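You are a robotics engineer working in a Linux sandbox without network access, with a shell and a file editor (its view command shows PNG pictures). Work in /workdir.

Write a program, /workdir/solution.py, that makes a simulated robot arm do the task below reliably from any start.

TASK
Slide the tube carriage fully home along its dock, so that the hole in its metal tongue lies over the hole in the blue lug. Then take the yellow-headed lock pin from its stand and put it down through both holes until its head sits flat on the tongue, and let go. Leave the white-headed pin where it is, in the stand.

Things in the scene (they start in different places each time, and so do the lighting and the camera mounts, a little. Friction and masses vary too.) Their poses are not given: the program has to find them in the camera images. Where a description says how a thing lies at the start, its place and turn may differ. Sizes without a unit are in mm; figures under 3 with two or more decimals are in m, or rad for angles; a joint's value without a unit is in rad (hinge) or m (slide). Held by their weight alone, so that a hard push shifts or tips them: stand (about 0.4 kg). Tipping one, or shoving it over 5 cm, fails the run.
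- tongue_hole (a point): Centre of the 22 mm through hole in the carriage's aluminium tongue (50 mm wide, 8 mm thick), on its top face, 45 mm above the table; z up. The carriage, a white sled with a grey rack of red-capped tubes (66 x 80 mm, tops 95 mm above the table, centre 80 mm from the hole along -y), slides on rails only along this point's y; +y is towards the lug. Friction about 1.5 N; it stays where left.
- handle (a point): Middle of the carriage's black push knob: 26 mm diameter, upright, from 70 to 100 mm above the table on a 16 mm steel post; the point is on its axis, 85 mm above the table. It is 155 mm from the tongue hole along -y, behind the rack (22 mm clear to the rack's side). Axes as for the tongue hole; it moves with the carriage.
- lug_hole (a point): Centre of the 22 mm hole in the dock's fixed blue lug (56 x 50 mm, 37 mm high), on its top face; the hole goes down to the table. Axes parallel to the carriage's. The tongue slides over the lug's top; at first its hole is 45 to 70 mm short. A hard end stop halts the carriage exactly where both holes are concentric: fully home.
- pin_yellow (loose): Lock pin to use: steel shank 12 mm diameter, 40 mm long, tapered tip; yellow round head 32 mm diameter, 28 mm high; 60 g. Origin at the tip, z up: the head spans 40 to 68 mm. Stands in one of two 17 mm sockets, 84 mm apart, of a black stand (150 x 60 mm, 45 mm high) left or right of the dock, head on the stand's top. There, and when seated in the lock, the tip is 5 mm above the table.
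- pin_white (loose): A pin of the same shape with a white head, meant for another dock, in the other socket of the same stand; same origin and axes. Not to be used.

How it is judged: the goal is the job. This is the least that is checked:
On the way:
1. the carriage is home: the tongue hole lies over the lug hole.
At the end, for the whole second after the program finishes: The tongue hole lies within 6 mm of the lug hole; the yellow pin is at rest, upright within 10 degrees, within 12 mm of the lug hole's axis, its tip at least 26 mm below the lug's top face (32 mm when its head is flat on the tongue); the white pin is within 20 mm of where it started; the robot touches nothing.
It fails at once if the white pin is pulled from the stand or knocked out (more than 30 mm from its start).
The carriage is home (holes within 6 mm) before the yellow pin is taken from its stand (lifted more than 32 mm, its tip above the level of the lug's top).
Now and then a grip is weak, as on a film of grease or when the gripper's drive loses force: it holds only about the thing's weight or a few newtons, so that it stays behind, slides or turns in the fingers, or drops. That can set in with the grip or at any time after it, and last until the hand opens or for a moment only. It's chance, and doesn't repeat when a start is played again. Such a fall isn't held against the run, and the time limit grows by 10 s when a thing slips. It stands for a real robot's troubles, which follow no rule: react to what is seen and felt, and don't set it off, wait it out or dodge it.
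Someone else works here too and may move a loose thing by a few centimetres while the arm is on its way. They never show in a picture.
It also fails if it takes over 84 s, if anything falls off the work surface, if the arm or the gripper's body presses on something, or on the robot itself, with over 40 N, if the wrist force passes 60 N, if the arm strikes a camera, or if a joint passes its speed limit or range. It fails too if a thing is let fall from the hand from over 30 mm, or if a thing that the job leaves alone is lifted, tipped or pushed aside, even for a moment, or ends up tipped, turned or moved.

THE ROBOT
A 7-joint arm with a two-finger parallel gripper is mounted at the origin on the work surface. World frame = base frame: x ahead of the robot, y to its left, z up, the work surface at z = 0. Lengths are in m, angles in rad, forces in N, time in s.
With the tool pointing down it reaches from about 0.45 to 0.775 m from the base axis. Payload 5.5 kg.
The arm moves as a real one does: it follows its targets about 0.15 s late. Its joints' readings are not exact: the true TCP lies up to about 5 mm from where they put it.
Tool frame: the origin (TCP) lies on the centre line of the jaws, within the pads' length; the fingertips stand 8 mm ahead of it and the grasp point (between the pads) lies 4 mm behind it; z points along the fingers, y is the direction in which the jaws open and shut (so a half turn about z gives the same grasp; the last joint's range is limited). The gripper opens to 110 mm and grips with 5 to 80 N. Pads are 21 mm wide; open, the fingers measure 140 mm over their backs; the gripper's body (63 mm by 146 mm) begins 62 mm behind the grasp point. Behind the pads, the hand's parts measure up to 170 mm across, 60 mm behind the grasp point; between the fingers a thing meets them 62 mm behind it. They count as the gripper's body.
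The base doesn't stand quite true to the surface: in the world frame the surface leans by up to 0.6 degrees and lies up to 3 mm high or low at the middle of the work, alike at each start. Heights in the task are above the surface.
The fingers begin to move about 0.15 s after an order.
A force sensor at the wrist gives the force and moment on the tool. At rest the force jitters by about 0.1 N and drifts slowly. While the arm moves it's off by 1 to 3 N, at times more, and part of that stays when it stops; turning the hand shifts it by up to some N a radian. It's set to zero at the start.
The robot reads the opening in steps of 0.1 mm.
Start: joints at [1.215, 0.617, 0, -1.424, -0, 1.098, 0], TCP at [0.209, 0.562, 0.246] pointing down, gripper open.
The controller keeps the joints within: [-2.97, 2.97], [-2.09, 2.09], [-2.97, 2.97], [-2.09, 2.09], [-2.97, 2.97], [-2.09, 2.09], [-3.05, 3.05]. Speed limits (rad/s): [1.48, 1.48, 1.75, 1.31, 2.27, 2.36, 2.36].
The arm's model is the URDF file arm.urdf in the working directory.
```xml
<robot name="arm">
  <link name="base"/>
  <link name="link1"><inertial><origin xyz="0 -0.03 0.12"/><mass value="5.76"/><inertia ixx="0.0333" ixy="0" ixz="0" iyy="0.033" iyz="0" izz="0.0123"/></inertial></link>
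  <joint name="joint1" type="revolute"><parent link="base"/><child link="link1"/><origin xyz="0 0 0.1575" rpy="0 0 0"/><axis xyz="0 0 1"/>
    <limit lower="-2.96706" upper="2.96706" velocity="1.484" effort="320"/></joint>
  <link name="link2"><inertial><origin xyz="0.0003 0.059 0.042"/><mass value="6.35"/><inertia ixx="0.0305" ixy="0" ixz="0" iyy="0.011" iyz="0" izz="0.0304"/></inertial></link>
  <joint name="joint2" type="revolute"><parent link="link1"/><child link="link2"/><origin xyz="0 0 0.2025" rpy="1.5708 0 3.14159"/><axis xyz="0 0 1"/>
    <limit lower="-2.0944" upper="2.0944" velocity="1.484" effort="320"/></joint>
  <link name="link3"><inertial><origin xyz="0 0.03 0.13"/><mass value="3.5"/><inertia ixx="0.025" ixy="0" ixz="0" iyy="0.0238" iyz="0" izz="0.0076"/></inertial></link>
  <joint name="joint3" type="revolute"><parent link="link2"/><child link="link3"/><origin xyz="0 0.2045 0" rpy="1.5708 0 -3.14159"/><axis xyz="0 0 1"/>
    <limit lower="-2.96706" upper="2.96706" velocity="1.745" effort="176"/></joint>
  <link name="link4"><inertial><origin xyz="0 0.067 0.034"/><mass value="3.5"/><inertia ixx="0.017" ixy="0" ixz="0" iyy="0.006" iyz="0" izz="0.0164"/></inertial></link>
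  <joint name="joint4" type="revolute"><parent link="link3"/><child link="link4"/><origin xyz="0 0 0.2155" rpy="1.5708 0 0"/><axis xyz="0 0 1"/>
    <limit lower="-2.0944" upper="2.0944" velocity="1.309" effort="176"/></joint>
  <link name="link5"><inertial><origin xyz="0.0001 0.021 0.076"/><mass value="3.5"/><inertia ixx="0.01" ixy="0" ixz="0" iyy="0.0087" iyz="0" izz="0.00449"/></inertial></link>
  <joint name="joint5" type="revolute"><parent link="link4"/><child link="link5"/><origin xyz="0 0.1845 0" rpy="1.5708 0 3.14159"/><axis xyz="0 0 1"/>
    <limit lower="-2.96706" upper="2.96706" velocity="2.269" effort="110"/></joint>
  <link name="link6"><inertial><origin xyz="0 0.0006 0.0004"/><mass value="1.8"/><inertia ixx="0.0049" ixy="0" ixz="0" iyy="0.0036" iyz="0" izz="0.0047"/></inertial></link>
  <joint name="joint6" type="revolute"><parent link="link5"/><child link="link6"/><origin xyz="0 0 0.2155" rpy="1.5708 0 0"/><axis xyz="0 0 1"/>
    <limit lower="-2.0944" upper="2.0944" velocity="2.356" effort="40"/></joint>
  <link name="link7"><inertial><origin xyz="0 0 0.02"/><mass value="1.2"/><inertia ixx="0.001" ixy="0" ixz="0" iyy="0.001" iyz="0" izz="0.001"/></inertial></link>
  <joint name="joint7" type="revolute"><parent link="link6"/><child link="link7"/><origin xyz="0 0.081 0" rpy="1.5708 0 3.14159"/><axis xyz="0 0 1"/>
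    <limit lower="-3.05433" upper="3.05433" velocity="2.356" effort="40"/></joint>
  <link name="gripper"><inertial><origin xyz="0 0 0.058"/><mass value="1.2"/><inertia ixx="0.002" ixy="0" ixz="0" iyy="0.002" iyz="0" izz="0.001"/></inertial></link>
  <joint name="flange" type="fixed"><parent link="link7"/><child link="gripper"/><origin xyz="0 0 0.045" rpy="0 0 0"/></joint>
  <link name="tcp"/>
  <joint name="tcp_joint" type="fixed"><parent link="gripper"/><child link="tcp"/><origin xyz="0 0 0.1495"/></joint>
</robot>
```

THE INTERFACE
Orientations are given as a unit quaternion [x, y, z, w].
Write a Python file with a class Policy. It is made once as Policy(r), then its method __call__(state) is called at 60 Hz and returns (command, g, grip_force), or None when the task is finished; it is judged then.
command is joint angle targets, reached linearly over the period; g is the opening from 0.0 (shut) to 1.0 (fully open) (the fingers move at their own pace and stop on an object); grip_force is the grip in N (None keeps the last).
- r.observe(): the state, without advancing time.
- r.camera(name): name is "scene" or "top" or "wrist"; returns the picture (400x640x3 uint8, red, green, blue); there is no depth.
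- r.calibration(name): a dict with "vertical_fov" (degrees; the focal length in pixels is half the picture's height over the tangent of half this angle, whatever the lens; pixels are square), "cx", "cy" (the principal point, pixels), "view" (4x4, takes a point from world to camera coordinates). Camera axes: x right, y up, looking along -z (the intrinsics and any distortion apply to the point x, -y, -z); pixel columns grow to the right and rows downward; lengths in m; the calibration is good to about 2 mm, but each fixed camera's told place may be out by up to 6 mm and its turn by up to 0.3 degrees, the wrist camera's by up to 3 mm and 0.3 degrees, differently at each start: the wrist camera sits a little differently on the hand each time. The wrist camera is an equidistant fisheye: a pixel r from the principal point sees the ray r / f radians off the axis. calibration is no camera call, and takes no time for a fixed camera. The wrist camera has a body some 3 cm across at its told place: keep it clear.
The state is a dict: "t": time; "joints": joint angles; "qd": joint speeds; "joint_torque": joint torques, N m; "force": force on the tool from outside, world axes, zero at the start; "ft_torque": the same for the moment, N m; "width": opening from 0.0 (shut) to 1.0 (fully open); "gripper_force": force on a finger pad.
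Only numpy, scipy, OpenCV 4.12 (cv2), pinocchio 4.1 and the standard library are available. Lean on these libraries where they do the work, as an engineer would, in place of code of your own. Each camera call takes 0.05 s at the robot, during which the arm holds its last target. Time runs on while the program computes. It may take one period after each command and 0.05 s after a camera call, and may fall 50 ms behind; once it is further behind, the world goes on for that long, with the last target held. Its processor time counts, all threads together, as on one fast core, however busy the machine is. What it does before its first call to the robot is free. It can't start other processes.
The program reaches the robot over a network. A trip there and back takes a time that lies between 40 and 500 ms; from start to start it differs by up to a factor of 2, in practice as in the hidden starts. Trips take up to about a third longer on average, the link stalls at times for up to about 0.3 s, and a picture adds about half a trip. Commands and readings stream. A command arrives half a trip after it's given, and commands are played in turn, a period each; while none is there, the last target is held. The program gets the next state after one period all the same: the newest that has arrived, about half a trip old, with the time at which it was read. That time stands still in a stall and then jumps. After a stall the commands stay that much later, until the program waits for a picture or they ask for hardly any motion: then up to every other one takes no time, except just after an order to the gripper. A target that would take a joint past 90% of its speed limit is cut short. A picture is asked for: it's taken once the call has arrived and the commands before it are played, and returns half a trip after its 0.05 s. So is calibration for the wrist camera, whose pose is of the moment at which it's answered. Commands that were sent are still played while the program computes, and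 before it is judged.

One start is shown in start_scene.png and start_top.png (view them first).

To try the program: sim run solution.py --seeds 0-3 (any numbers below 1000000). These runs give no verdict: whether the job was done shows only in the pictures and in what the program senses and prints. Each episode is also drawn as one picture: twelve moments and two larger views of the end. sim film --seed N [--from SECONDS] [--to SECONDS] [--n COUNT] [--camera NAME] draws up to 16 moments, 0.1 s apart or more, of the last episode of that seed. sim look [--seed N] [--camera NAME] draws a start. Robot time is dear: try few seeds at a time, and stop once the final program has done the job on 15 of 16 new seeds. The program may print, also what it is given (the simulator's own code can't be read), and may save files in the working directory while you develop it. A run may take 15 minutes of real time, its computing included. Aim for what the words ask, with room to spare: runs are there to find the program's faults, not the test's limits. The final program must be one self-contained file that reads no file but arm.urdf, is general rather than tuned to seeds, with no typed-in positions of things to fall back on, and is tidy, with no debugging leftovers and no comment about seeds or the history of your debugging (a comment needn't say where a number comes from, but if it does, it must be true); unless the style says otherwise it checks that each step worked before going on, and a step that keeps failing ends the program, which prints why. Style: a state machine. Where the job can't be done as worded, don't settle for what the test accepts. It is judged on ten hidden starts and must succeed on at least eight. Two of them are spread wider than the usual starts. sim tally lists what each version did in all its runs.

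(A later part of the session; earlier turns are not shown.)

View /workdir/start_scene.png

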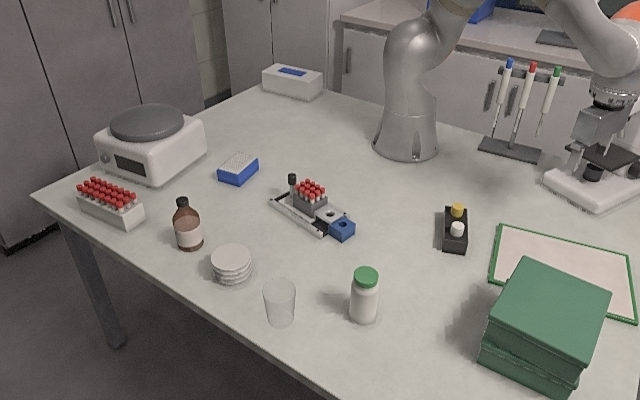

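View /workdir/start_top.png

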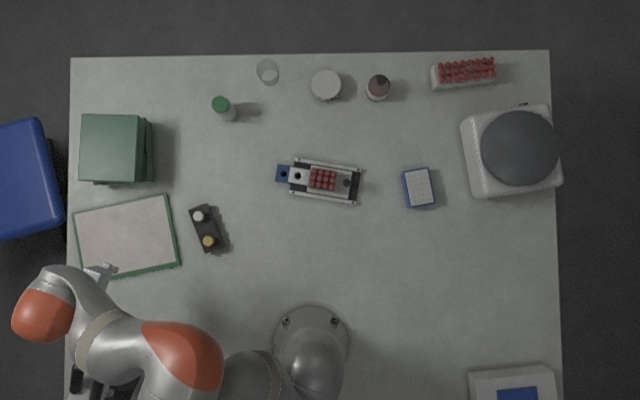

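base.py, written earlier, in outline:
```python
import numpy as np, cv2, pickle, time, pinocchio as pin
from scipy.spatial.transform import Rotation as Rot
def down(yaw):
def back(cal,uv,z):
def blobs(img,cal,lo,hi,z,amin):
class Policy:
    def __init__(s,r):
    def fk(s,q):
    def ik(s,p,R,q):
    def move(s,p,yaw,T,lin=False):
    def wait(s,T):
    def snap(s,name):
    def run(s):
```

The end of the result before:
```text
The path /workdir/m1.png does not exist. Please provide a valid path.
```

```bash
cd /workdir; cat > an.py <<'E'
import pickle,cv2,numpy as np,glob,sys
from base import *
I=[cv2.imread('start_top.png')]+[cv2.imread(f'pics/look_{i}.png') for i in range(1,7)]
P=[(208,241),(384,196),(422,190),(420,175),(421,205),(230,188),(182,231)]
for im,p in zip(I,P):
    print(cv2.cvtColor(im,cv2.COLOR_BGR2HSV)[p[1]-1:p[1]+2,p[0]-1:p[0]+2].reshape(-1,3).mean(0))
D,L=pickle.load(open(sorted(glob.glob('d/p_*'))[0],'rb'))
def rect(im,cal,c,z,half,res=.0004):
    g=np.arange(-half,half,res); X,Y=np.meshgrid(g,g)
    P=np.stack([c[0]+X,c[1]-Y,z+0*X,1+0*X],-1)@cal['view'].T
    x,y,w=P[...,0],-P[...,1],-P[...,2]; r=np.hypot(x,y); f=200/np.tan(np.radians(cal['vertical_fov'])/2)
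    k=f*np.arctan2(r,w)/r
    return cv2.remap(im,(cal['cx']+k*x).astype('f'),(cal['cy']+k*y).astype('f'),cv2.INTER_CUBIC)[...,::-1]
A=[rect(D[i][1],D[i][2],(.48,-.04),.041,.09) for i in (2,3,5,6)]
B=[rect(D[i][1],D[i][2],(.455,-.16),.097,.09) for i in (2,4)]+[rect(D[i][1],D[i][2],(.52,-.3366),.073,.09) for i in (7,9)]
cv2.imwrite('m.png',np.vstack([np.hstack(A),np.hstack(B)]))
cv2.imwrite('m1.png',np.hstack([cv2.resize(D[i][1][200:360,230:490,::-1],None,fx=3.5,fy=3.5,interpolation=cv2.INTER_CUBIC) for i in (6,8)]))
E
python3 an.py
```

View /workdir/m.png

View /workdir/m1.png

```text
[ 22.6667 103.7778 140.    ]
[ 27.6667  98.4444 121.6667]
[ 23. 116. 114.]
[ 22.     111.2222 127.    ]
[ 23.     107.2222 135.7778]
[ 23.     105.     145.6667]
[ 24.     107.     129.3333]
```

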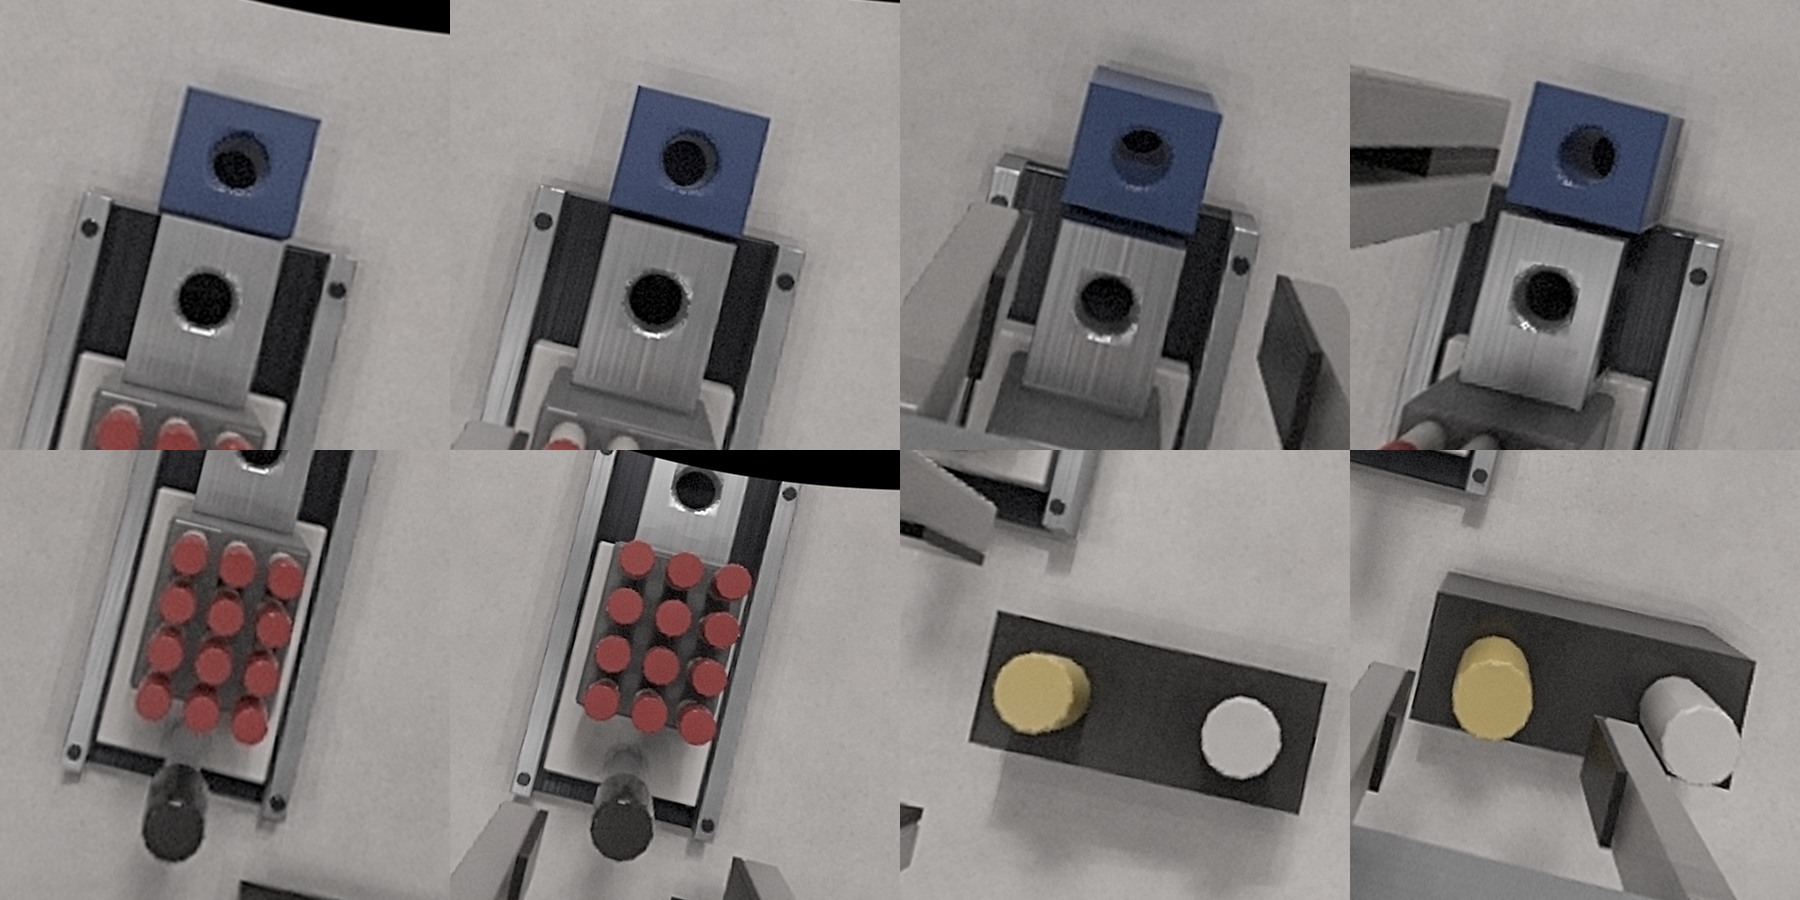

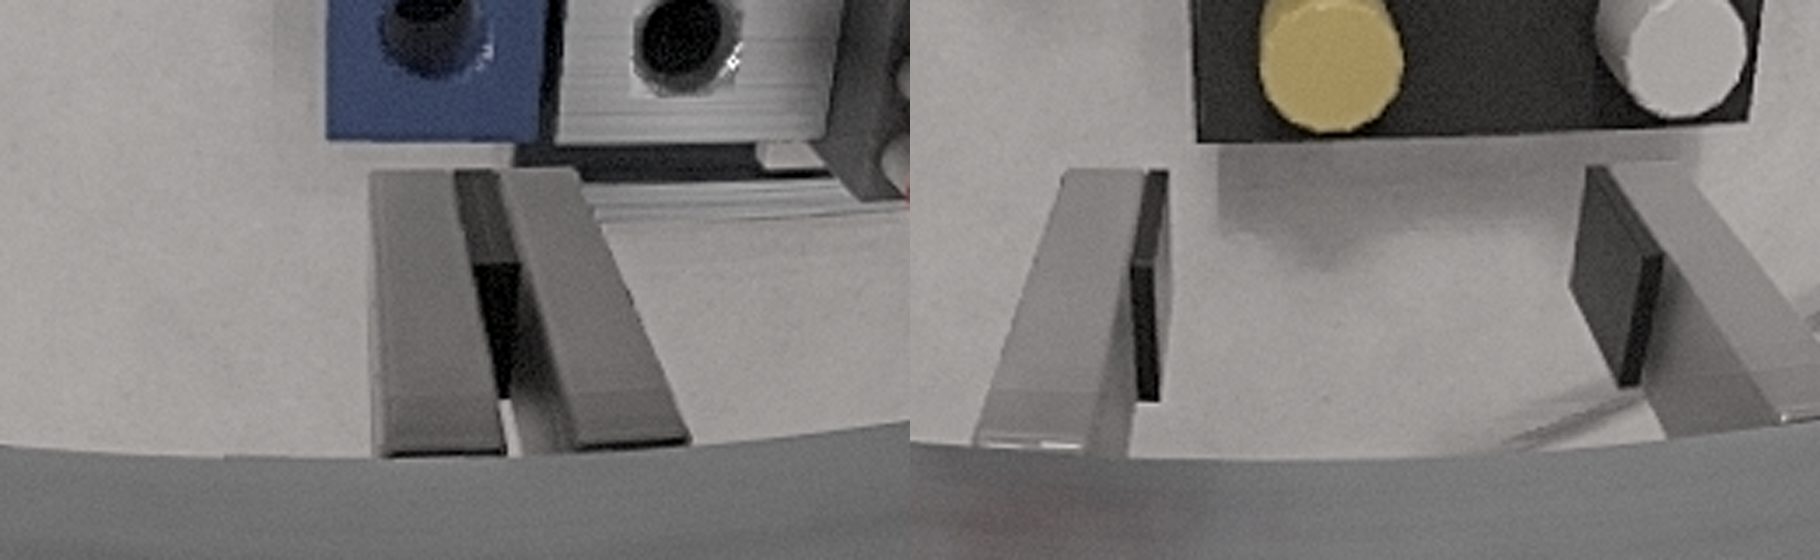

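```bash
cd /workdir; cat > an.py <<'E'
import pickle,cv2,numpy as np,glob,sys
from base import *
m=pin.buildModelFromUrdf('arm.urdf'); d=m.createData()
def fk(q):
    pin.framesForwardKinematics(m,d,np.array(q)); return d.oMf[m.getFrameId('tcp')].homogeneous.copy()
D,L=pickle.load(open(sorted(glob.glob('d/p_*'))[0],'rb'))
for x in D[1:10]: print((np.linalg.inv(fk(x[4]))@np.linalg.inv(x[2]['view']))[:3,3]*1000, x[3]['width'])
for st,q in L[30:330:12]: print(st['t'],(fk(st['joints'])-fk(q))[:3,3]*1000,st['force'])
print([(s['t'],s['width']) for s,q in L[270:340:4]])
O=[]
for f in sorted(glob.glob('d/start*')):
    im,cal=pickle.load(open(f,'rb'))['top']; O.append(im)
O+=[cv2.imread(f'pics/look_{i}.png')[...,::-1] for i in range(1,7)]
R=[]
for im in O:
    a=im.astype('f'); w=np.median(a[80:280,150:480].reshape(-1,3),0); a=a/w; print(w)
    r,g,b=a[...,0],a[...,1],a[...,2]
    R.append(np.clip(np.dstack([b-np.maximum(r,g),np.minimum(r,g)-b,r-np.maximum(g,b)])*600,0,255)[40:300,80:560])
cv2.imwrite('m.png',np.vstack([np.hstack(R[:4]),np.hstack(R[4:])]))
E
python3 an.py
```

View /workdir/m.png

```text
[ -75.3009   18.033  -130.4686] 1.0
[ -75.2991   18.031  -130.4678] 1.0
[ -75.2989   18.0308 -130.4678] 0.5497737556561085
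[ -75.299    18.0309 -130.4676] 0.5497737556561085
[ -75.2991   18.0306 -130.4677] 0.5497737556561085
[ -75.3015   18.0322 -130.4683] 0.004524886877828055
[ -75.3015   18.0329 -130.4684] 0.5497737556561085
[ -75.3001   18.0306 -130.468 ] 0.5497737556561085
[ -75.3002   18.0307 -130.4682] 0.5497737556561085
0.7083 [0.0008 0.0004 0.0011] [ 0.0565  0.052  -0.0481]
1.3667 [-7.5649  3.9977  0.2049] [-0.1133 -0.0636  0.0615]
1.575 [-25.6134  14.3123   0.7017] [-0.9394  0.6549  0.1014]
1.7667 [-43.4154  26.9692   1.2434] [-0.6399  0.1985 -0.2463]
1.975 [-54.863   39.6753   1.6811] [-1.1224  0.9126 -0.4635]
2.175 [-61.8093  53.6757   2.1163] [-0.3279  1.2449 -0.061 ]
2.3667 [-64.9654  69.2655   2.5448] [-0.5858  0.999   0.2153]
2.5667 [-61.0101  82.4813   2.8601] [0.0263 0.3818 0.6201]
2.7667 [-52.3187  93.2249   3.1114] [ 0.1885  1.3862 -0.9039]
2.975 [-38.7741  97.7268   3.1996] [0.6161 0.0222 0.3209]
3.175 [-25.0354 100.2635   3.29  ] [ 0.6893 -0.2304  0.1472]
3.3667 [-11.7806 101.0511   3.3771] [ 0.3432 -0.486   0.263 ]
3.575 [ 1.2079 91.9494  3.1851] [1.0645 0.1196 0.4406]
3.7667 [10.9124 84.5536  3.0648] [-0.1791  0.3872 -0.0531]
3.975 [16.7389 69.4456  2.659 ] [0.4329 0.0991 0.0503]
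4.175 [18.6272 55.0365  2.228 ] [-1.0558 -0.2484  0.1275]
4.375 [16.5434 39.4734  1.6789] [-0.6721 -0.5795  0.0906]
4.575 [10.9597 23.0164  1.0167] [ 0.0176 -0.184   0.1529]
4.7667 [3.7977 7.5206 0.3431] [ 0.0387 -0.379  -0.0144]
4.9667 [0.4268 0.8188 0.0429] [-0.1219 -0.3327  0.005 ]
5.175 [0.0293 0.0563 0.0029] [ 0.0679  0.2252 -0.0668]
5.8333 [-0.8418 -1.7805  3.9377] [0.1224 0.0984 0.1517]
6.0333 [-2.467  -5.7655 12.5656] [-0.2109  0.1398  0.7093]
6.225 [-3.3944 -9.2992 19.8409] [-0.0194 -0.1862  0.4525]
6.425 [ -3.2123 -11.3055  23.5063] [ 0.0988 -0.3056  0.1432]
[(5.175, 1.0), (5.7, 1.0), (5.7583, 1.0), (5.8333, 1.0), (5.8917, 1.0), (5.9667, 0.9728506787330317), (6.0333, 0.7929864253393666), (6.0917, 0.6278280542986426), (6.1583, 0.5690045248868778), (6.225, 0.5542986425339367), (6.3, 0.5509049773755655), (6.3667, 0.5497737556561085), (6.425, 0.5497737556561085), (6.5, 0.5497737556561085), (6.5667, 0.5497737556561085), (6.625, 0.5497737556561085), (6.6917, 0.5497737556561085), (6.7667, 0.5497737556561085)]
[117. 117. 117.]
[115. 116. 113.]
[117. 117. 117.]
[121. 121. 120.]
[124. 124. 121.]
[120. 118. 119.]
[125. 125. 123.]
[114. 114. 113.]
[ WARN:0@1.464] global loadsave.cpp:1063 imwrite_ Unsupported depth image for selected encoder is fallbacked to CV_8U.
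```

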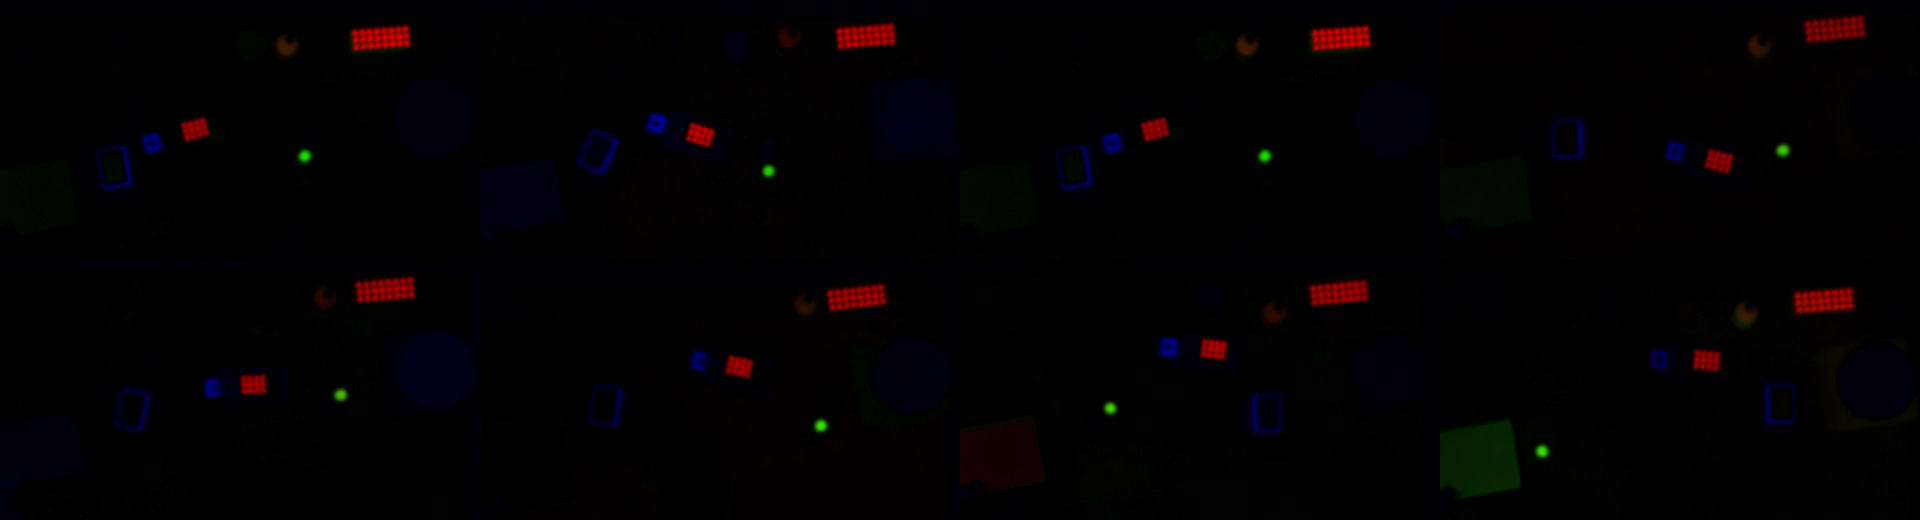

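```bash
cd /workdir; cat > solution.py <<'E'
"""Slide the tube carriage home and lock it with the yellow pin.

The job is a state machine (class Policy). Each state is a generator: it yields once per
control period and returns the next state. The top camera finds things roughly, the wrist
camera measures them, and the wrist force tells when the end stop and the tongue are met.
"""
from collections import Counter, deque

import cv2
import numpy as np
import pinocchio as pin
from scipy.interpolate import CubicSpline
from scipy.optimize import least_squares

cv2.setNumThreads(1)

RATE = 60
UP = np.array([0.0, 0.0, 1.0])

# The robot.
JOINT_RANGE = np.array([2.97, 2.09, 2.97, 2.09, 2.97, 2.09, 3.05]) - 0.02
JOINT_SPEED = 0.75 * np.array([1.48, 1.48, 1.75, 1.31, 2.27, 2.36, 2.36])
REACH = (0.425, 0.785)
FULL_OPENING = 0.110
FINGERTIP = 0.008           # ahead of the TCP
PAD_HALF_WIDTH = 0.0105

# The things; heights are above the table.
LUG_TOP, LUG_LENGTH, LUG_WIDTH = 0.037, 0.050, 0.056
TONGUE_TOP, TONGUE_MIDDLE, HOLE_RADIUS = 0.045, 0.041, 0.011
RACK_TOP, RACK_BEHIND_HOLE = 0.095, 0.080
KNOB_HEIGHT, KNOB_BEHIND_HOLE, KNOB_DIAMETER = 0.085, 0.155, 0.026
STAND_TOP, SOCKET_SPACING = 0.045, 0.084
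HEAD_RADIUS, HEAD_LENGTH, SHANK_LENGTH = 0.016, 0.028, 0.040
HEAD_HEIGHT = STAND_TOP + HEAD_LENGTH / 2       # of its centre, in the stand or the lock
HEAD_TO_TIP = SHANK_LENGTH + HEAD_LENGTH / 2

# How the job is done.
SURVEY_HEIGHT = 0.22        # TCP, to see the whole dock
TRAVEL_HEIGHT = 0.15        # TCP, clear of the dock and the stand
CARRY_LIFT = 0.072          # clears the stand and the tongue even if the pin slides down
OPENING = 0.066
KNOB_GRIP, PIN_GRIP = 10.0, 20.0    # light: the pads slip before the wrist is overloaded
CONTACT_FORCE, CRASH_FORCE = 5.0, 25.0
HOME_TOLERANCE = 0.0025
MAX_VISITS = 5


class StepFailed(Exception):
    """The job can't go on; the message says why."""


def unit(v):
    return v / np.linalg.norm(v)


def heading(angle):
    return np.array([np.cos(angle), np.sin(angle), 0.0])


def bearing(v):
    return np.arctan2(v[1], v[0])


def at_height(p, z):
    return np.array([p[0], p[1], z])


def flat_distance(a, b):
    return np.hypot(a[0] - b[0], a[1] - b[1])


def wrap(angle):
    return (angle + np.pi) % (2 * np.pi) - np.pi


def tool_down(yaw):
    """The tool pointing down, with the wrist camera on the side that yaw points to."""
    return np.column_stack([-heading(yaw), heading(yaw + np.pi / 2), -UP])


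def within_reach(p):
    radius = np.hypot(p[0], p[1])
    return at_height(p * np.clip(radius, *REACH) / radius, p[2])


def grip_yaw(p, yaw):
    """Of the two yaws that give this grasp at p, the one asked for if the last joint allows."""
    return yaw if abs(wrap(yaw - bearing(p))) < 2.85 else yaw + np.pi


# ---------------------------------------------------------------- kinematics

class Kinematics:
    def __init__(self):
        self.model = pin.buildModelFromUrdf("arm.urdf")
        self.data = self.model.createData()
        self.tcp = self.model.getFrameId("tcp")

    def pose(self, q):
        pin.framesForwardKinematics(self.model, self.data, q)
        return self.data.oMf[self.tcp].copy()

    def solve(self, position, rotation, seed):
        """Joint angles near seed for a tool pose, joint 3 held; None if there are none."""
        q = seed.copy()
        for _ in range(40):
            now = self.pose(q)
            error = np.r_[position - now.translation, pin.log3(rotation @ now.rotation.T)]
            if np.linalg.norm(error) < 1e-5:
                q[6] = wrap(q[6])
                return q if np.all(np.abs(q) < JOINT_RANGE) else None
            jac = pin.computeFrameJacobian(self.model, self.data, q, self.tcp,
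                                           pin.LOCAL_WORLD_ALIGNED)
            jac[:, 2] = 0.0
            step = jac.T @ np.linalg.solve(jac @ jac.T + 1e-5 * np.eye(6), error)
            q += step * min(1.0, 0.4 / np.abs(step).max())
        return None

    def solve_afresh(self, position, rotation):
        """As solve, starting from the elbow-up posture that faces the position."""
        turn = bearing(position)
        roll = wrap(turn - bearing(rotation[:, 1]) + np.pi / 2)
        return self.solve(position, rotation, np.array([turn, 0.7, 0, -1.5, 0, 0.95, roll]))

    def follow(self, seed, positions, rotation):
        """A joint path from seed through positions, turning evenly to rotation; or None."""
        start = self.pose(seed).rotation
        turn = pin.log3(rotation @ start.T)
        path = [seed]
        for i, position in enumerate(positions, 1):
            q = self.solve(position, pin.exp3(turn * i / len(positions)) @ start, path[-1])
            if q is None or np.abs(q - path[-1]).max() > 0.6:
                return None
            path.append(q)
        return np.array(path)


# ---------------------------------------------------------------- pictures

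class View:
    """A white-balanced picture with its camera's pose (camera to world) and lens."""

    def __init__(self, image, calibration, pose, fisheye):
        pixels = image[::8, ::8].reshape(-1, 3).astype(np.float32)
        brightness = pixels.mean(axis=1)
        grey = (np.ptp(pixels, axis=1) < 0.25 * brightness) & (brightness >= np.median(brightness))
        self.image = image.astype(np.float32) / np.median(pixels[grey], axis=0)
        self.focal = image.shape[0] / 2 / np.tan(np.radians(calibration["vertical_fov"]) / 2)
        self.centre = np.array([calibration["cx"], calibration["cy"]]) - 0.5
        self.position, self.rotation = pose.translation.copy(), pose.rotation.copy()
        self.fisheye = fisheye

    def project(self, points):
        local = (points - self.position) @ self.rotation * [1, -1, -1]
        off_axis = np.hypot(local[..., 0], local[..., 1]) + 1e-12
        if self.fisheye:
            scale = np.arctan2(off_axis, local[..., 2]) / off_axis
        else:
            scale = 1 / local[..., 2]
        return self.centre + self.focal * scale[..., None] * local[..., :2]

    def sample(self, points):
        """The colours at a 2-D array of world points."""
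        pixels = self.project(points).astype(np.float32)
        return cv2.remap(self.image, pixels, None, cv2.INTER_LINEAR, borderValue=(1, 1, 1))

    def plan(self, centre, half_size, step, yaw=0.0):
        """The level square about centre as seen from above: world points and their colours."""
        ticks = np.arange(-half_size, half_size + step / 2, step)
        points = (centre + ticks[:, None, None] * heading(yaw)
                  + ticks[None, :, None] * heading(yaw + np.pi / 2))
        return points, self.sample(points)


def redness(rgb):
    return rgb[..., 0] - np.maximum(rgb[..., 1], rgb[..., 2])


def blueness(rgb):
    return rgb[..., 2] - np.maximum(rgb[..., 0], rgb[..., 1])


def yellowness(rgb):
    r, g, b = rgb[..., 0], rgb[..., 1], rgb[..., 2]
    return np.minimum(r, g) - b - np.maximum(np.abs(r - g) - 0.5 * (np.minimum(r, g) - b), 0)


def disc(radius):
    size = 2 * int(round(radius)) + 1
    return cv2.getStructuringElement(cv2.MORPH_ELLIPSE, (size, size))


def spot_score(channel, inner, outer):
    """Mean within radius inner, less the mean in the ring out to outer (pixels)."""
    core = np.pad(disc(inner), int(round(outer)) - int(round(inner))).astype(np.float32)
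    ring = (disc(outer) > core).astype(np.float32)
    return cv2.filter2D(channel, -1, core / core.sum() - ring / ring.sum())


def peak(score):
    return np.unravel_index(np.argmax(score), score.shape)


def largest_blob(mask):
    count, labels, stats, _ = cv2.connectedComponentsWithStats(mask.astype(np.uint8))
    if count < 2:
        return np.zeros(mask.shape, bool)
    return labels == 1 + np.argmax(stats[1:, cv2.CC_STAT_AREA])


def work_area_scores(view, height, colour, inner, outer):
    """Points of the arm's work area and how well a coloured spot fits at each."""
    step = 0.004
    points, rgb = view.plan(np.array([0.4, 0.0, height]), 0.7, step)
    score = spot_score(colour(rgb), inner / step, outer / step)
    radius = np.hypot(points[..., 0], points[..., 1])
    inside = (radius > 0.28) & (radius < 0.88) & (points[..., 0] > 0.1)
    return points, np.where(inside, score, 0.0)


def spot_dock(view):
    """Rough lug position and dock yaw: a blue block at the right distance from a red rack."""
    points, red = work_area_scores(view, RACK_TOP, redness, 0.032, 0.070)
    _, blue = work_area_scores(view, LUG_TOP, blueness, 0.022, 0.042)
    pairs = []
    for _ in range(3):
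        rack = peak(red)
        distance = np.linalg.norm(points - points[rack], axis=-1)
        nearby = np.where((distance > 0.11) & (distance < 0.175), blue, 0.0)
        lug = peak(nearby)
        if red[rack] > 0.06 and nearby[lug] > 0.03:
            pairs.append((red[rack] * nearby[lug], points[lug], points[rack]))
        red[distance < 0.08] = 0.0
    if not pairs:
        return None
    _, lug, rack = max(pairs, key=lambda pair: pair[0])
    return at_height(lug, LUG_TOP), bearing(lug - rack)


def spot_head(view, height):
    """Rough position of the yellow head, taken to be at the given height."""
    points, score = work_area_scores(view, height, yellowness, 0.014, 0.034)
    best = peak(score)
    return points[best] if score[best] > 0.08 else None


def measure_tongue_hole(view, guess):
    """Centre of the dark hole in the bright tongue."""
    step = 0.0005
    points, rgb = view.plan(at_height(guess, TONGUE_MIDDLE), 0.055, step)
    grey = rgb.mean(axis=-1)
    not_metal = np.clip(blueness(rgb) / 0.08, 0, 1)
    score = spot_score(-np.log(np.maximum(grey * (1 - not_metal), 0.15)),
                       HOLE_RADIUS / step, 0.022 / step)
    distance = np.linalg.norm(points - at_height(guess, TONGUE_MIDDLE), axis=-1)
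    best = peak(np.where(distance < 0.033, score, 0.0))
    distance = np.linalg.norm(points - points[best], axis=-1)
    dark = np.median(grey[distance < 0.007])
    bright = np.median(grey[(distance > 0.016) & (distance < 0.021)])
    hole = largest_blob((grey < dark + 0.35 * (bright - dark)) & (distance < 0.016))
    radius = step * np.sqrt(hole.sum() / np.pi)
    if bright < 1.8 * dark or abs(radius - HOLE_RADIUS) > 0.003:
        return None
    return at_height(points[hole].mean(axis=0), TONGUE_TOP)


def measure_rack(view, guess):
    """Centre of the block of red caps."""
    points, rgb = view.plan(at_height(guess, RACK_TOP), 0.07, 0.0007)
    red = redness(rgb)
    caps = red > max(0.5 * np.percentile(red, 96), 0.08)
    block = largest_blob(cv2.morphologyEx(caps.astype(np.uint8), cv2.MORPH_CLOSE, disc(8)))
    if not block.any():
        return None
    centre, size, _ = cv2.minAreaRect(points[block][:, :2].astype(np.float32) * 1000)
    if not (45 < min(size) < 66 and 64 < max(size) < 86):
        return None
    return at_height(np.array(centre) / 1000, RACK_TOP)


def measure_lug_hole(view, guess, yaw):
    """Centre of the lug, from its sides and its far edge: the tongue may hide the near one."""
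    step = 0.0005
    points, rgb = view.plan(at_height(guess, LUG_TOP), 0.05, step, yaw)
    blue = blueness(rgb)
    lug = largest_blob(blue > max(0.5 * np.percentile(blue, 92), 0.04))
    rows = np.flatnonzero(lug.sum(axis=1) * step > LUG_WIDTH / 3)
    if len(rows) * step < LUG_LENGTH / 2:
        return None
    sides = np.array([np.flatnonzero(lug[row])[[0, -1]] for row in rows])
    left, right = np.median(sides, axis=0).astype(int)
    if abs((right - left) * step - LUG_WIDTH) > 0.006:
        return None
    far = np.median([np.flatnonzero(column)[-1] for column in lug.T[left:right] if column.any()])
    return points[int(far), (left + right) // 2] - (LUG_LENGTH - step) / 2 * heading(yaw)


def find_white_pin(view, yellow):
    """The other socket's place, from the way the black stand runs from the yellow head."""
    angles = np.radians(np.arange(0, 360, 3))
    along, across = np.meshgrid(np.linspace(0.03, 0.06, 8), np.linspace(-0.026, 0.026, 9))
    points = [at_height(yellow, STAND_TOP) + along.reshape(-1, 1) * heading(angle)
              + across.reshape(-1, 1) * heading(angle + np.pi / 2) for angle in angles]
    grey = view.sample(np.array(points)).mean(axis=(1, 2))
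    weight = np.maximum((grey.min() + np.median(grey)) / 2 - grey, 0)
    return yellow + SOCKET_SPACING * heading(np.angle(weight @ np.exp(1j * angles)))


def head_outline(view, guess, search):
    """Pixels on the edge of the yellow patch within search metres of guess, or None."""
    zoom = 2
    per_metre = view.focal / np.linalg.norm(guess - view.position)
    margin = (search + 0.03) * per_metre
    low = np.maximum(view.project(guess) - margin, 0).astype(int)
    high = np.maximum(view.project(guess) + margin, 0).astype(int)
    window = view.image[low[1]:high[1], low[0]:high[0]]
    if min(window.shape[:2]) < 20:
        return None
    yellow = yellowness(window)
    size = int(HEAD_RADIUS * per_metre)
    level = cv2.blur(yellow, (size, size)).max()
    if level < 0.12:
        return None
    yellow = cv2.resize(yellow, None, fx=zoom, fy=zoom)
    patch = largest_blob(yellow > 0.4 * level)
    if not 0.4 < patch.sum() / (np.pi * (zoom * HEAD_RADIUS * per_metre) ** 2) < 3.0:
        return None
    contours, _ = cv2.findContours(patch.astype(np.uint8), cv2.RETR_EXTERNAL,
                                   cv2.CHAIN_APPROX_NONE)
    edge = contours[0][:, 0]
    edge = edge[np.all((edge > 0) & (edge < np.array(patch.shape[::-1]) - 1), axis=1)]
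    return low + (edge[::max(len(edge) // 100, 1)] + 0.5) / zoom - 0.5


def outline_errors(view, outline, centre, axis):
    """How far outline pixels lie outside the silhouette of a head at centre, along axis."""
    first = unit(np.cross(axis, [0.6, 0.48, 0.64]))
    angles = np.linspace(0, 2 * np.pi, 24, endpoint=False)[:, None]
    rim = HEAD_RADIUS * (np.cos(angles) * first + np.sin(angles) * np.cross(axis, first))
    corners = view.project(centre + np.vstack([rim + side * HEAD_LENGTH / 2 * axis
                                               for side in (-1, 1)]))
    hull = corners[cv2.convexHull(corners.astype(np.float32), returnPoints=False)[:, 0]]
    normals = (np.roll(hull, -1, axis=0) - hull)[:, ::-1] * [1, -1]
    normals /= np.linalg.norm(normals, axis=1, keepdims=True)
    return (outline @ normals.T - np.sum(normals * hull, axis=1)).max(axis=1)


def measure_head(views, guess, spread, search=0.05, axis=UP):
    """The head's centre that best fits its outlines, and the median misfit in pixels.

    spread says how far guess is trusted along each world axis.
    """
    outlines = [head_outline(view, guess, search) for view in views]
    if any(outline is None for outline in outlines):
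        return None, np.inf

    def misfit(x):
        return np.concatenate([outline_errors(view, outline, guess + x[:3] / 1000, axis) - x[3]
                               for view, outline in zip(views, outlines)])

    def residuals(x):
        errors = misfit(x)
        softened = errors / (1 + errors ** 2) ** 0.25
        return np.r_[0.2 * softened, x[:3] / 1000 / spread, x[3] / 0.3]

    x = least_squares(residuals, np.zeros(4), max_nfev=40, xtol=1e-3, ftol=1e-4).x
    return guess + x[:3] / 1000, np.median(np.abs(misfit(x)))


def carry_route(start, goal, obstacles):
    """A short level curve that gives obstacles (centre, radius) a wide berth, or None."""
    ticks = np.arange(-0.4, 0.401, 0.025)
    offsets = np.stack(np.meshgrid(ticks, ticks), axis=-1).reshape(-1, 1, 2)
    u = np.linspace(0, 1, 31)[:, None]
    curves = start[:2] + u * (goal - start)[:2] + 2 * u * (1 - u) * offsets
    gap = np.min([np.linalg.norm(curves - centre[:2], axis=-1) - radius
                  for centre, radius in obstacles], axis=0)
    radius = np.linalg.norm(curves, axis=-1)
    allowed = np.all((gap > HEAD_RADIUS) & (radius > REACH[0]) & (radius < REACH[1]), axis=1)
    if not allowed.any():
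        return None
    steps = np.linalg.norm(np.diff(curves, axis=1), axis=-1)
    cost = np.sum(steps * (1 + 40 * np.maximum(0.08 - gap[:, 1:], 0)), axis=1)
    curve = curves[np.argmin(np.where(allowed, cost, np.inf))]
    return np.column_stack([curve, np.linspace(start[2], goal[2], len(curve))])[1:]


# ---------------------------------------------------------------- the arm

class Arm:
    """Motions and senses. The generator methods yield once per control period."""

    def __init__(self, robot):
        self.robot = robot
        self.kin = Kinematics()
        self.state = robot.observe()
        self.q = np.array(self.state["joints"])
        self.opening, self.grip = FULL_OPENING, KNOB_GRIP
        self.forces = deque([np.zeros(3)], maxlen=4)
        self.lens = robot.calibration("wrist")
        self.mount = self.pose.inverse() * pin.SE3(np.array(self.lens["view"])).inverse()

    def update(self, state):
        self.state = state
        self.forces.append(np.array(state["force"]))

    @property
    def pose(self):
        """The commanded tool pose."""
        return self.kin.pose(self.q)

    @property
    def sensed_pose(self):
        return self.kin.pose(np.array(self.state["joints"]))

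    @property
    def force(self):
        return np.mean(self.forces, axis=0)

    @property
    def width(self):
        return self.state["width"] * FULL_OPENING

    def pause(self, seconds):
        for _ in range(int(seconds * RATE)):
            yield

    def settle(self, stop=lambda: False):
        """Wait until the readings have caught up with the command. True if stop came first."""
        for _ in range(int(1.5 * RATE)):
            if stop():
                return True
            if np.abs(self.state["joints"] - self.q).max() < 0.001:
                break
            yield
        return False

    def play(self, path, seconds, stop=lambda: False, steady=False):
        """Run a joint path, slower if the joints need it. True if stop cut it short."""
        if path is None:
            raise StepFailed("a pose is out of the arm's reach")
        curve = CubicSpline(np.linspace(0, 1, len(path)), path)

        def progress(count):
            u = np.linspace(0, 1, count + 1)
            return u if steady else (1 - np.cos(np.pi * u)) / 2

        needed = (np.abs(np.diff(curve(progress(50)), axis=0)) * 50 / JOINT_SPEED).max()
        for q in curve(progress(int(max(seconds, needed, 0.1) * RATE) + 1))[1:]:
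            if stop():
                return True
            self.q = q
            yield
        return False

    def swing(self, position, rotation):
        """Move through free space, in joint space."""
        goal = self.kin.solve_afresh(position, rotation)
        distance = np.linalg.norm(position - self.pose.translation)
        path = None if goal is None else np.array([self.q, goal])
        yield from self.play(path, 0.5 + distance / 0.4)

    def line(self, position, rotation=None, speed=0.2, stop=lambda: False, steady=False):
        """Move the TCP in a straight line. True if stop cut it short."""
        start = self.pose
        rotation = start.rotation if rotation is None else rotation
        distance = np.linalg.norm(position - start.translation)
        turn = np.linalg.norm(pin.log3(rotation @ start.rotation.T))
        points = np.linspace(start.translation, position, 4 + int(distance / 0.02 + turn / 0.1))
        seconds = distance / speed if steady else 0.3 + max(distance / speed, turn / 1.2)
        path = self.kin.follow(self.q, points[1:], rotation)
        return (yield from self.play(path, seconds, stop, steady))

    def guarded(self, position, speed, limit, direction=None, steady=False):
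        """Move until the force, or its part against direction, rises by limit. True if it did."""
        rest = self.force

        def touched():
            change = self.force - rest
            against = 0.0 if direction is None else -change @ direction
            return against > limit or np.linalg.norm(change) > (
                limit if direction is None else CRASH_FORCE)

        return ((yield from self.line(position, speed=speed, stop=touched, steady=steady))
                or (yield from self.settle(touched)))

    def rise(self, height):
        here = self.pose.translation
        if here[2] < height:
            yield from self.line(within_reach(at_height(here, height)))

    def close(self, force):
        """Grip; returns the width at which the fingers stop."""
        before = self.width
        self.opening, self.grip = 0.0, force
        widths = deque(maxlen=12)
        for _ in range(int(2.5 * RATE)):
            yield
            if not widths or self.state["t"] > widths[-1][0]:
                widths.append((self.state["t"], self.width))
            still = len(widths) == widths.maxlen and abs(widths[0][1] - self.width) < 0.0003
            if still and self.width < before - 0.003:
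                break
        return self.width

    def open(self, opening=OPENING):
        self.opening = opening
        for _ in range(int(2.5 * RATE)):
            if self.width > opening - 0.006:
                return
            yield
        raise StepFailed("the gripper doesn't open")

    def look(self):
        """A wrist picture, taken when the arm has come to rest."""
        yield from self.pause(0.4)
        return View(self.robot.camera("wrist"), self.lens, self.pose * self.mount, True)

    def look_from_top(self):
        lens = self.robot.calibration("top")
        pose = pin.SE3(np.array(lens["view"])).inverse()
        return View(self.robot.camera("top"), lens, pose, False)

    def camera_over(self, point, yaw, height):
        """The tool pose, at a TCP height, that puts the wrist camera above point."""
        turn = np.clip(wrap(yaw - bearing(point)), -2.8, 2.8)
        rotation = tool_down(bearing(point) + turn)
        return within_reach(at_height(point - rotation @ self.mount.translation, height)), rotation


# ---------------------------------------------------------------- the job

class Policy:
    def __init__(self, r):
        self.arm = Arm(r)
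        self.lug = self.hole = self.dock_yaw = None     # the two holes and the way home
        self.head = self.white = None                   # centres of the pins' heads
        self.held = None                                # the yellow head in the tool frame
        self.machine = self.run()

    def __call__(self, state):
        self.arm.update(state)
        try:
            next(self.machine)
        except StopIteration:
            return None
        return self.arm.q, self.arm.opening / FULL_OPENING, self.arm.grip

    def say(self, text):
        print(f"{self.arm.state['t']:5.1f} s  {text}")

    def run(self):
        state, visits = self.survey, Counter()
        try:
            while state is not None:
                name = state.__name__
                visits[name] += 1
                if visits[name] > MAX_VISITS:
                    raise StepFailed(f"{name} was tried {MAX_VISITS} times")
                self.say(name)
                state = yield from state()
            self.say("done: the carriage is home and the yellow pin is seated")
        except StepFailed as failure:
            self.say(f"giving up: {failure}")

    def retry(self, why, state):
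        self.say(f"  {why}")
        return state

    def holding_pin(self):
        return self.arm.width > HEAD_RADIUS * 1.5

    # The carriage.

    def survey(self):
        """Find the dock and the yellow pin roughly."""
        yield
        view = self.arm.look_from_top()
        dock, head = spot_dock(view), spot_head(view, HEAD_HEIGHT + HEAD_LENGTH / 2)
        if dock is None or head is None:
            return self.retry("the dock or the yellow pin isn't in the top picture", self.survey)
        self.lug, self.dock_yaw = dock
        self.head = at_height(head, HEAD_HEIGHT)
        return self.calibrate_camera

    def calibrate_camera(self):
        """See the tongue hole from opposite sides: a mismatch is the camera mount's error."""
        arm, ahead = self.arm, heading(self.dock_yaw)
        holes, rotations = [], []
        for yaw in (self.dock_yaw + np.pi, self.dock_yaw):
            yield from arm.swing(*arm.camera_over(self.lug - 0.03 * ahead, yaw, SURVEY_HEIGHT))
            holes.append(measure_tongue_hole((yield from arm.look()), self.lug - 0.06 * ahead))
            rotations.append(arm.pose.rotation[:2, :2])
            if holes[-1] is None:
                return self.retry("the tongue hole isn't seen", self.calibrate_camera)
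        error = np.linalg.solve(rotations[0] - rotations[1], (holes[1] - holes[0])[:2])
        if np.linalg.norm(error) > 0.008:
            return self.retry("the two pictures disagree", self.calibrate_camera)
        self.say(f"  mount error {np.round(error * 1000, 1)} mm")
        arm.mount.translation += at_height(error, 0.0)
        return self.measure_dock

    def measure_dock(self):
        """Measure both holes and the direction of the rails."""
        arm, ahead = self.arm, heading(self.dock_yaw)
        view = yield from arm.look()
        hole = measure_tongue_hole(view, self.lug - 0.06 * ahead)
        rack = None if hole is None else measure_rack(view, hole - RACK_BEHIND_HOLE * ahead)
        lug = None if rack is None else measure_lug_hole(view, self.lug, bearing(hole - rack))
        if lug is None:
            return self.retry("the dock isn't seen clearly", self.measure_dock)
        yaw = bearing(lug - rack)
        aside = (hole - lug) @ heading(yaw + np.pi / 2)
        if abs(aside) > 0.003:
            return self.retry("lug, hole and rack aren't in line", self.measure_dock)
        self.lug, self.hole, self.dock_yaw = lug, hole, yaw
        self.say(f"  {flat_distance(lug, hole) * 1000:.1f} mm short, aside {aside*1000:.1f}, rack {flat_distance(rack, hole)*1000:.1f}")
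        return self.grip_knob

    def grip_knob(self):
        arm = self.arm
        along = (self.hole - self.lug) @ heading(self.dock_yaw) - KNOB_BEHIND_HOLE
        knob = at_height(self.lug + along * heading(self.dock_yaw), KNOB_HEIGHT + 0.002)
        arm.opening = OPENING
        yield from arm.line(at_height(knob, 0.13), tool_down(grip_yaw(knob, self.dock_yaw)), 0.3)
        if (yield from arm.guarded(knob, 0.07, 10.0)):
            yield from arm.rise(TRAVEL_HEIGHT)
            return self.retry("the fingers met something above the knob", self.check_home)
        width = yield from arm.close(KNOB_GRIP)
        if abs(width - KNOB_DIAMETER) > 0.008:
            yield from arm.open()
            return self.retry(f"no knob in the hand ({width * 1000:.0f} mm)", self.check_home)
        return self.slide

    def slide(self):
        """Slide most of the way briskly, then creep up to the end stop."""
        arm, ahead = self.arm, heading(self.dock_yaw)
        home = arm.pose.translation + ((self.lug - self.hole) @ ahead) * ahead
        rest = arm.force
        if (home - arm.pose.translation) @ ahead > 0.004:
            yield from arm.guarded(home - 0.004 * ahead, 0.06, 12.0, ahead)
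        stopped = yield from arm.guarded(home + 0.005 * ahead, 0.005, CONTACT_FORCE, ahead, True)
        self.say(f"  stop felt {stopped} at {(arm.sensed_pose.translation-home)@ahead*1000:.1f}, {(rest-arm.force)@ahead:.1f} N")
        yield from arm.open()
        return self.check_home

    def check_home(self):
        arm = self.arm
        yield from arm.rise(0.13)
        yield from arm.line(*arm.camera_over(self.lug, grip_yaw(self.lug, self.dock_yaw),
                                             TRAVEL_HEIGHT), 0.25)
        view = yield from arm.look()
        hole = measure_tongue_hole(view, self.lug)
        if hole is None:
            hole = measure_tongue_hole(view, self.lug - 0.05 * heading(self.dock_yaw))
        if hole is None:
            return self.retry("the tongue hole isn't seen", self.check_home)
        self.hole = hole
        short = (self.lug - hole) @ heading(self.dock_yaw)
        self.say(f"  the holes are {flat_distance(hole, self.lug) * 1000:.1f} mm apart")
        return self.locate_pin if short < HOME_TOLERANCE else self.grip_knob

    # The pin.

    def view_head(self, guess):
        """Triangulate the upright head from two places, ending above it.

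        Returns its centre, or None, and the first picture.
        """
        arm = self.arm
        yaw = grip_yaw(guess, self.dock_yaw)
        yield from arm.rise(0.13)
        yield from arm.swing(within_reach(at_height(guess - 0.05 * heading(yaw), 0.17)),
                             tool_down(yaw))
        first = yield from arm.look()
        head, misfit = measure_head([first], guess, [0.1, 0.1, 0.002], search=0.08)
        self.say(f"  first {head} {misfit:.2f}")
        if misfit > 1.5:
            return None, first
        yield from arm.line(within_reach(head + 0.06 * UP))
        second = yield from arm.look()
        head, misfit = measure_head([first, second], head, [0.1, 0.1, 0.01])
        self.say(f"  both {head} {misfit:.2f}")
        if misfit > 0.8 or abs(head[2] - HEAD_HEIGHT) > 0.014:
            return None, first
        return head, first

    def locate_pin(self):
        head, view = yield from self.view_head(self.head)
        if head is None:
            return self.retry("the yellow pin isn't standing where it was", self.search_pin)
        self.head, self.white = head, find_white_pin(view, head)
        self.say(f"  white {self.white}")
        return self.grip_pin

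    def search_pin(self):
        raise StepFailed("lost")
        yield

    def grip_pin(self):
        arm = self.arm
        grasp = self.head + 0.002 * UP
        yield from arm.line(grasp + 0.04 * UP)
        if (yield from arm.guarded(grasp, 0.06, 8.0)):
            return self.retry("the fingers met something beside the pin", self.locate_pin)
        head, misfit = measure_head([(yield from arm.look())], self.head, [0.1, 0.1, 0.0005])
        self.say(f"  between fingers {np.round((head-self.head)*1000,1)} {misfit:.2f}")
        if misfit > 1.5 or flat_distance(head, self.head) > 0.012:
            return self.retry("the pin has been moved", self.locate_pin)
        if flat_distance(head, self.head) > 0.002:
            self.head = at_height(head, self.head[2])
            yield from arm.line(at_height(head, grasp[2]), speed=0.03)
        width = yield from arm.close(PIN_GRIP)
        self.say(f"  width {width:.4f} {arm.force}")
        if abs(width - 2 * HEAD_RADIUS) > 0.004:
            yield from arm.open()
            return self.retry(f"no pin in the hand ({width * 1000:.0f} mm)", self.locate_pin)
        self.held = arm.pose.actInv(self.head) * [1, 0, 1]
        return self.lift_pin

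    def see_held_pin(self):
        """Measure where the head now sits between the pads. False if it isn't there."""
        view = yield from self.arm.look()
        pose = self.arm.pose
        head, misfit = measure_head([view], pose.act(self.held), [0.0005, 0.0005, 0.02], 0.02)
        if head is None or misfit > 2.5 or not self.holding_pin():
            return False
        self.say(f"  held {np.round(pose.actInv(head)*1000,1)} was {np.round(self.held*1000,1)} {misfit:.2f} {self.arm.state['gripper_force']:.1f}")
        self.held = pose.actInv(head)
        return True

    def lift_pin(self):
        arm = self.arm
        yield from arm.line(arm.pose.translation + CARRY_LIFT * UP, speed=0.09,
                            stop=lambda: not self.holding_pin())
        if not (yield from self.see_held_pin()):
            yield from arm.open()
            return self.retry("the pin slipped out of the hand", self.locate_pin)
        return self.carry_pin

    def carry_pin(self):
        """Carry the pin low, round the rack, the knob and the white pin, to above the holes."""
        arm, ahead = self.arm, heading(self.dock_yaw)
        obstacles = [(self.white, HEAD_RADIUS + 0.012), (self.hole - 0.075 * ahead, 0.045),
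                     (self.hole - 0.10 * ahead, 0.045),
                     (self.hole - KNOB_BEHIND_HOLE * ahead, KNOB_DIAMETER)]
        rotation = tool_down(grip_yaw(self.hole, self.dock_yaw))
        start = arm.pose.translation
        goal = at_height(self.hole - rotation @ self.held, start[2])
        route = carry_route(start, goal, obstacles)
        if route is None:
            yield from arm.rise(start[2] + 0.05)
            route = np.linspace(arm.pose.translation, goal + 0.05 * UP, 31)[1:]
        length = np.linalg.norm(np.diff(route, axis=0), axis=1).sum()
        yield from arm.play(arm.kin.follow(arm.q, route, rotation), 0.5 + length / 0.2,
                            stop=lambda: not self.holding_pin())
        if not (yield from self.see_held_pin()):
            return self.retry("the pin was dropped", self.search_pin)
        return self.insert_pin

    def insert_pin(self):
        """Lower the pin through the holes until its head is felt on the tongue."""
        arm = self.arm
        seated = at_height(self.hole, self.head[2]) - arm.pose.rotation @ self.held
        yield from arm.line(seated + (SHANK_LENGTH + 0.008) * UP, speed=0.06)
        rest = arm.force
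        early = yield from arm.guarded(seated + 0.006 * UP, 0.03, CONTACT_FORCE, -UP)
        felt = early or (yield from arm.guarded(seated - 0.007 * UP, 0.005, 4.0, -UP, True))
        above = (arm.sensed_pose.translation - seated)[2]
        self.say(f"  early {early} felt {felt} above {above*1000:.1f} {arm.force-rest}")
        if above > 0.015 and self.holding_pin():
            yield from arm.line(seated + CARRY_LIFT * UP, speed=0.06)
            if (yield from self.see_held_pin()):
                return self.retry("the pin met something on its way down", self.insert_pin)
            return self.retry("the pin was dropped", self.search_pin)
        yield from arm.open()
        return self.check_lock

    def check_lock(self):
        head, _ = yield from self.view_head(at_height(self.hole, self.head[2]))
        if head is None or flat_distance(head, self.hole) > 0.008:
            return self.retry("the pin isn't standing in the lock", self.search_pin)
        self.say(f"  off {np.round((head-at_height(self.hole, self.head[2]))*1000,1)}")
        return None
E
cat > rec.txt <<'E'

import pickle as _pk, time as _tm
_P=Policy
class _R:
    def __init__(s,r): s.r=r; s.pics=[]; s.p=None
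    def observe(s): return s.r.observe()
    def calibration(s,n): return s.r.calibration(n)
    def camera(s,n):
        im=s.r.camera(n); a=s.p.arm
        s.pics.append((n,im,a.lens if n=='wrist' else s.r.calibration(n),(a.pose*a.mount).homogeneous,a.pose.homogeneous,a.state['t'])); return im
class Policy(_P):
    def __init__(s,r):
        s.R=_R(r); s.R.p=s; s.L=[]; super().__init__(s.R)
    def __call__(s,st):
        try: o=super().__call__(st)
        except Exception:
            import traceback; traceback.print_exc(); o=None
        s.L.append((st,s.arm.q,s.arm.opening))
        if o is None:
            f='d/r_%d.pkl'%(_tm.time()*1000%1e9); print(f); _pk.dump((s.R.pics,s.L),open(f,'wb'))
        return o
E
cat > an.py <<'E'
import pickle,glob,time
from solution import *
D,L=pickle.load(open(sorted(glob.glob('d/p_*'))[0],'rb'))
V=[View(x[1],x[2],pin.SE3(x[2]['view']).inverse(),x[0] not in('top','scene')) for x in D]
t=time.time();lug,yaw=spot_dock(V[0]); h=spot_head(V[0],.073); print(lug,yaw,h,time.time()-t); a=heading(yaw)
for i in (2,3,5,6):
    t=time.time();ho=measure_tongue_hole(V[i],lug-.06*a); print(ho,measure_rack(V[i],ho-.08*a),measure_lug_hole(V[i],lug,yaw),time.time()-t)
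for s in ([7],[8],[9],[8,9],[7,9]):
    t=time.time();r=measure_head([V[i] for i in s],at_height(h,.059),[.1,.1,.01]);print(s,r,find_white_pin(V[s[0]],r[0]),time.time()-t)
for f in sorted(glob.glob('d/start*')):
    im,cal=pickle.load(open(f,'rb'))['top']; v=View(im,cal,pin.SE3(cal['view']).inverse(),False); print(spot_dock(v),spot_head(v,.073))
E
python3 an.py
```

```text
[ 0.484 -0.008  0.037] 1.3397056595989996 [ 0.488 -0.34   0.073] 0.17902731895446777
[ 0.47244142 -0.07034514  0.045     ] [ 0.45307391 -0.14702299  0.095     ] [ 0.48646217 -0.01500001  0.037     ] 0.04922771453857422
[ 0.47246929 -0.07024771  0.045     ] [ 0.4549928  -0.13949921  0.095     ] [ 0.48657669 -0.01451331  0.037     ] 0.03590536117553711
[ 0.47313152 -0.07169114  0.045     ] None [ 0.48809408 -0.01024745  0.037     ] 0.03341054916381836
[ 0.46782424 -0.06882966  0.045     ] [ 0.45088724 -0.14369035  0.095     ] [ 0.48377096 -0.01333948  0.037     ] 0.03137636184692383
[7] (array([ 0.48123358, -0.34393803,  0.05704425]), np.float64(0.28694728056389956)) [ 0.56174653 -0.36788935  0.05704425] 0.03799796104431152
[8] (array([ 0.4873129 , -0.34718514,  0.05856679]), np.float64(0.17750768510234122)) [ 0.56921646 -0.36583473  0.05856679] 0.022841215133666992
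[9] (array([ 0.48716121, -0.34756024,  0.0586814 ]), np.float64(0.22554921339774295)) [ 0.56968506 -0.3632387   0.0586814 ] 0.022967100143432617
[8, 9] (array([ 0.48722366, -0.34711978,  0.05926807]), np.float64(0.23851817628822403)) [ 0.56910572 -0.36586352  0.05926807] 0.035167694091796875
[7, 9] (array([ 0.48636623, -0.34354896,  0.06722637]), np.float64(0.8444062718827945)) [ 0.56603447 -0.37017549  0.06722637] 0.04874539375305176
(array([0.52 , 0.216, 0.037]), np.float64(1.8295672187585943)) [ 0.484 -0.256  0.073]
(array([0.584, 0.148, 0.037]), np.float64(1.2578950989145121)) [ 0.432 -0.2    0.073]
```

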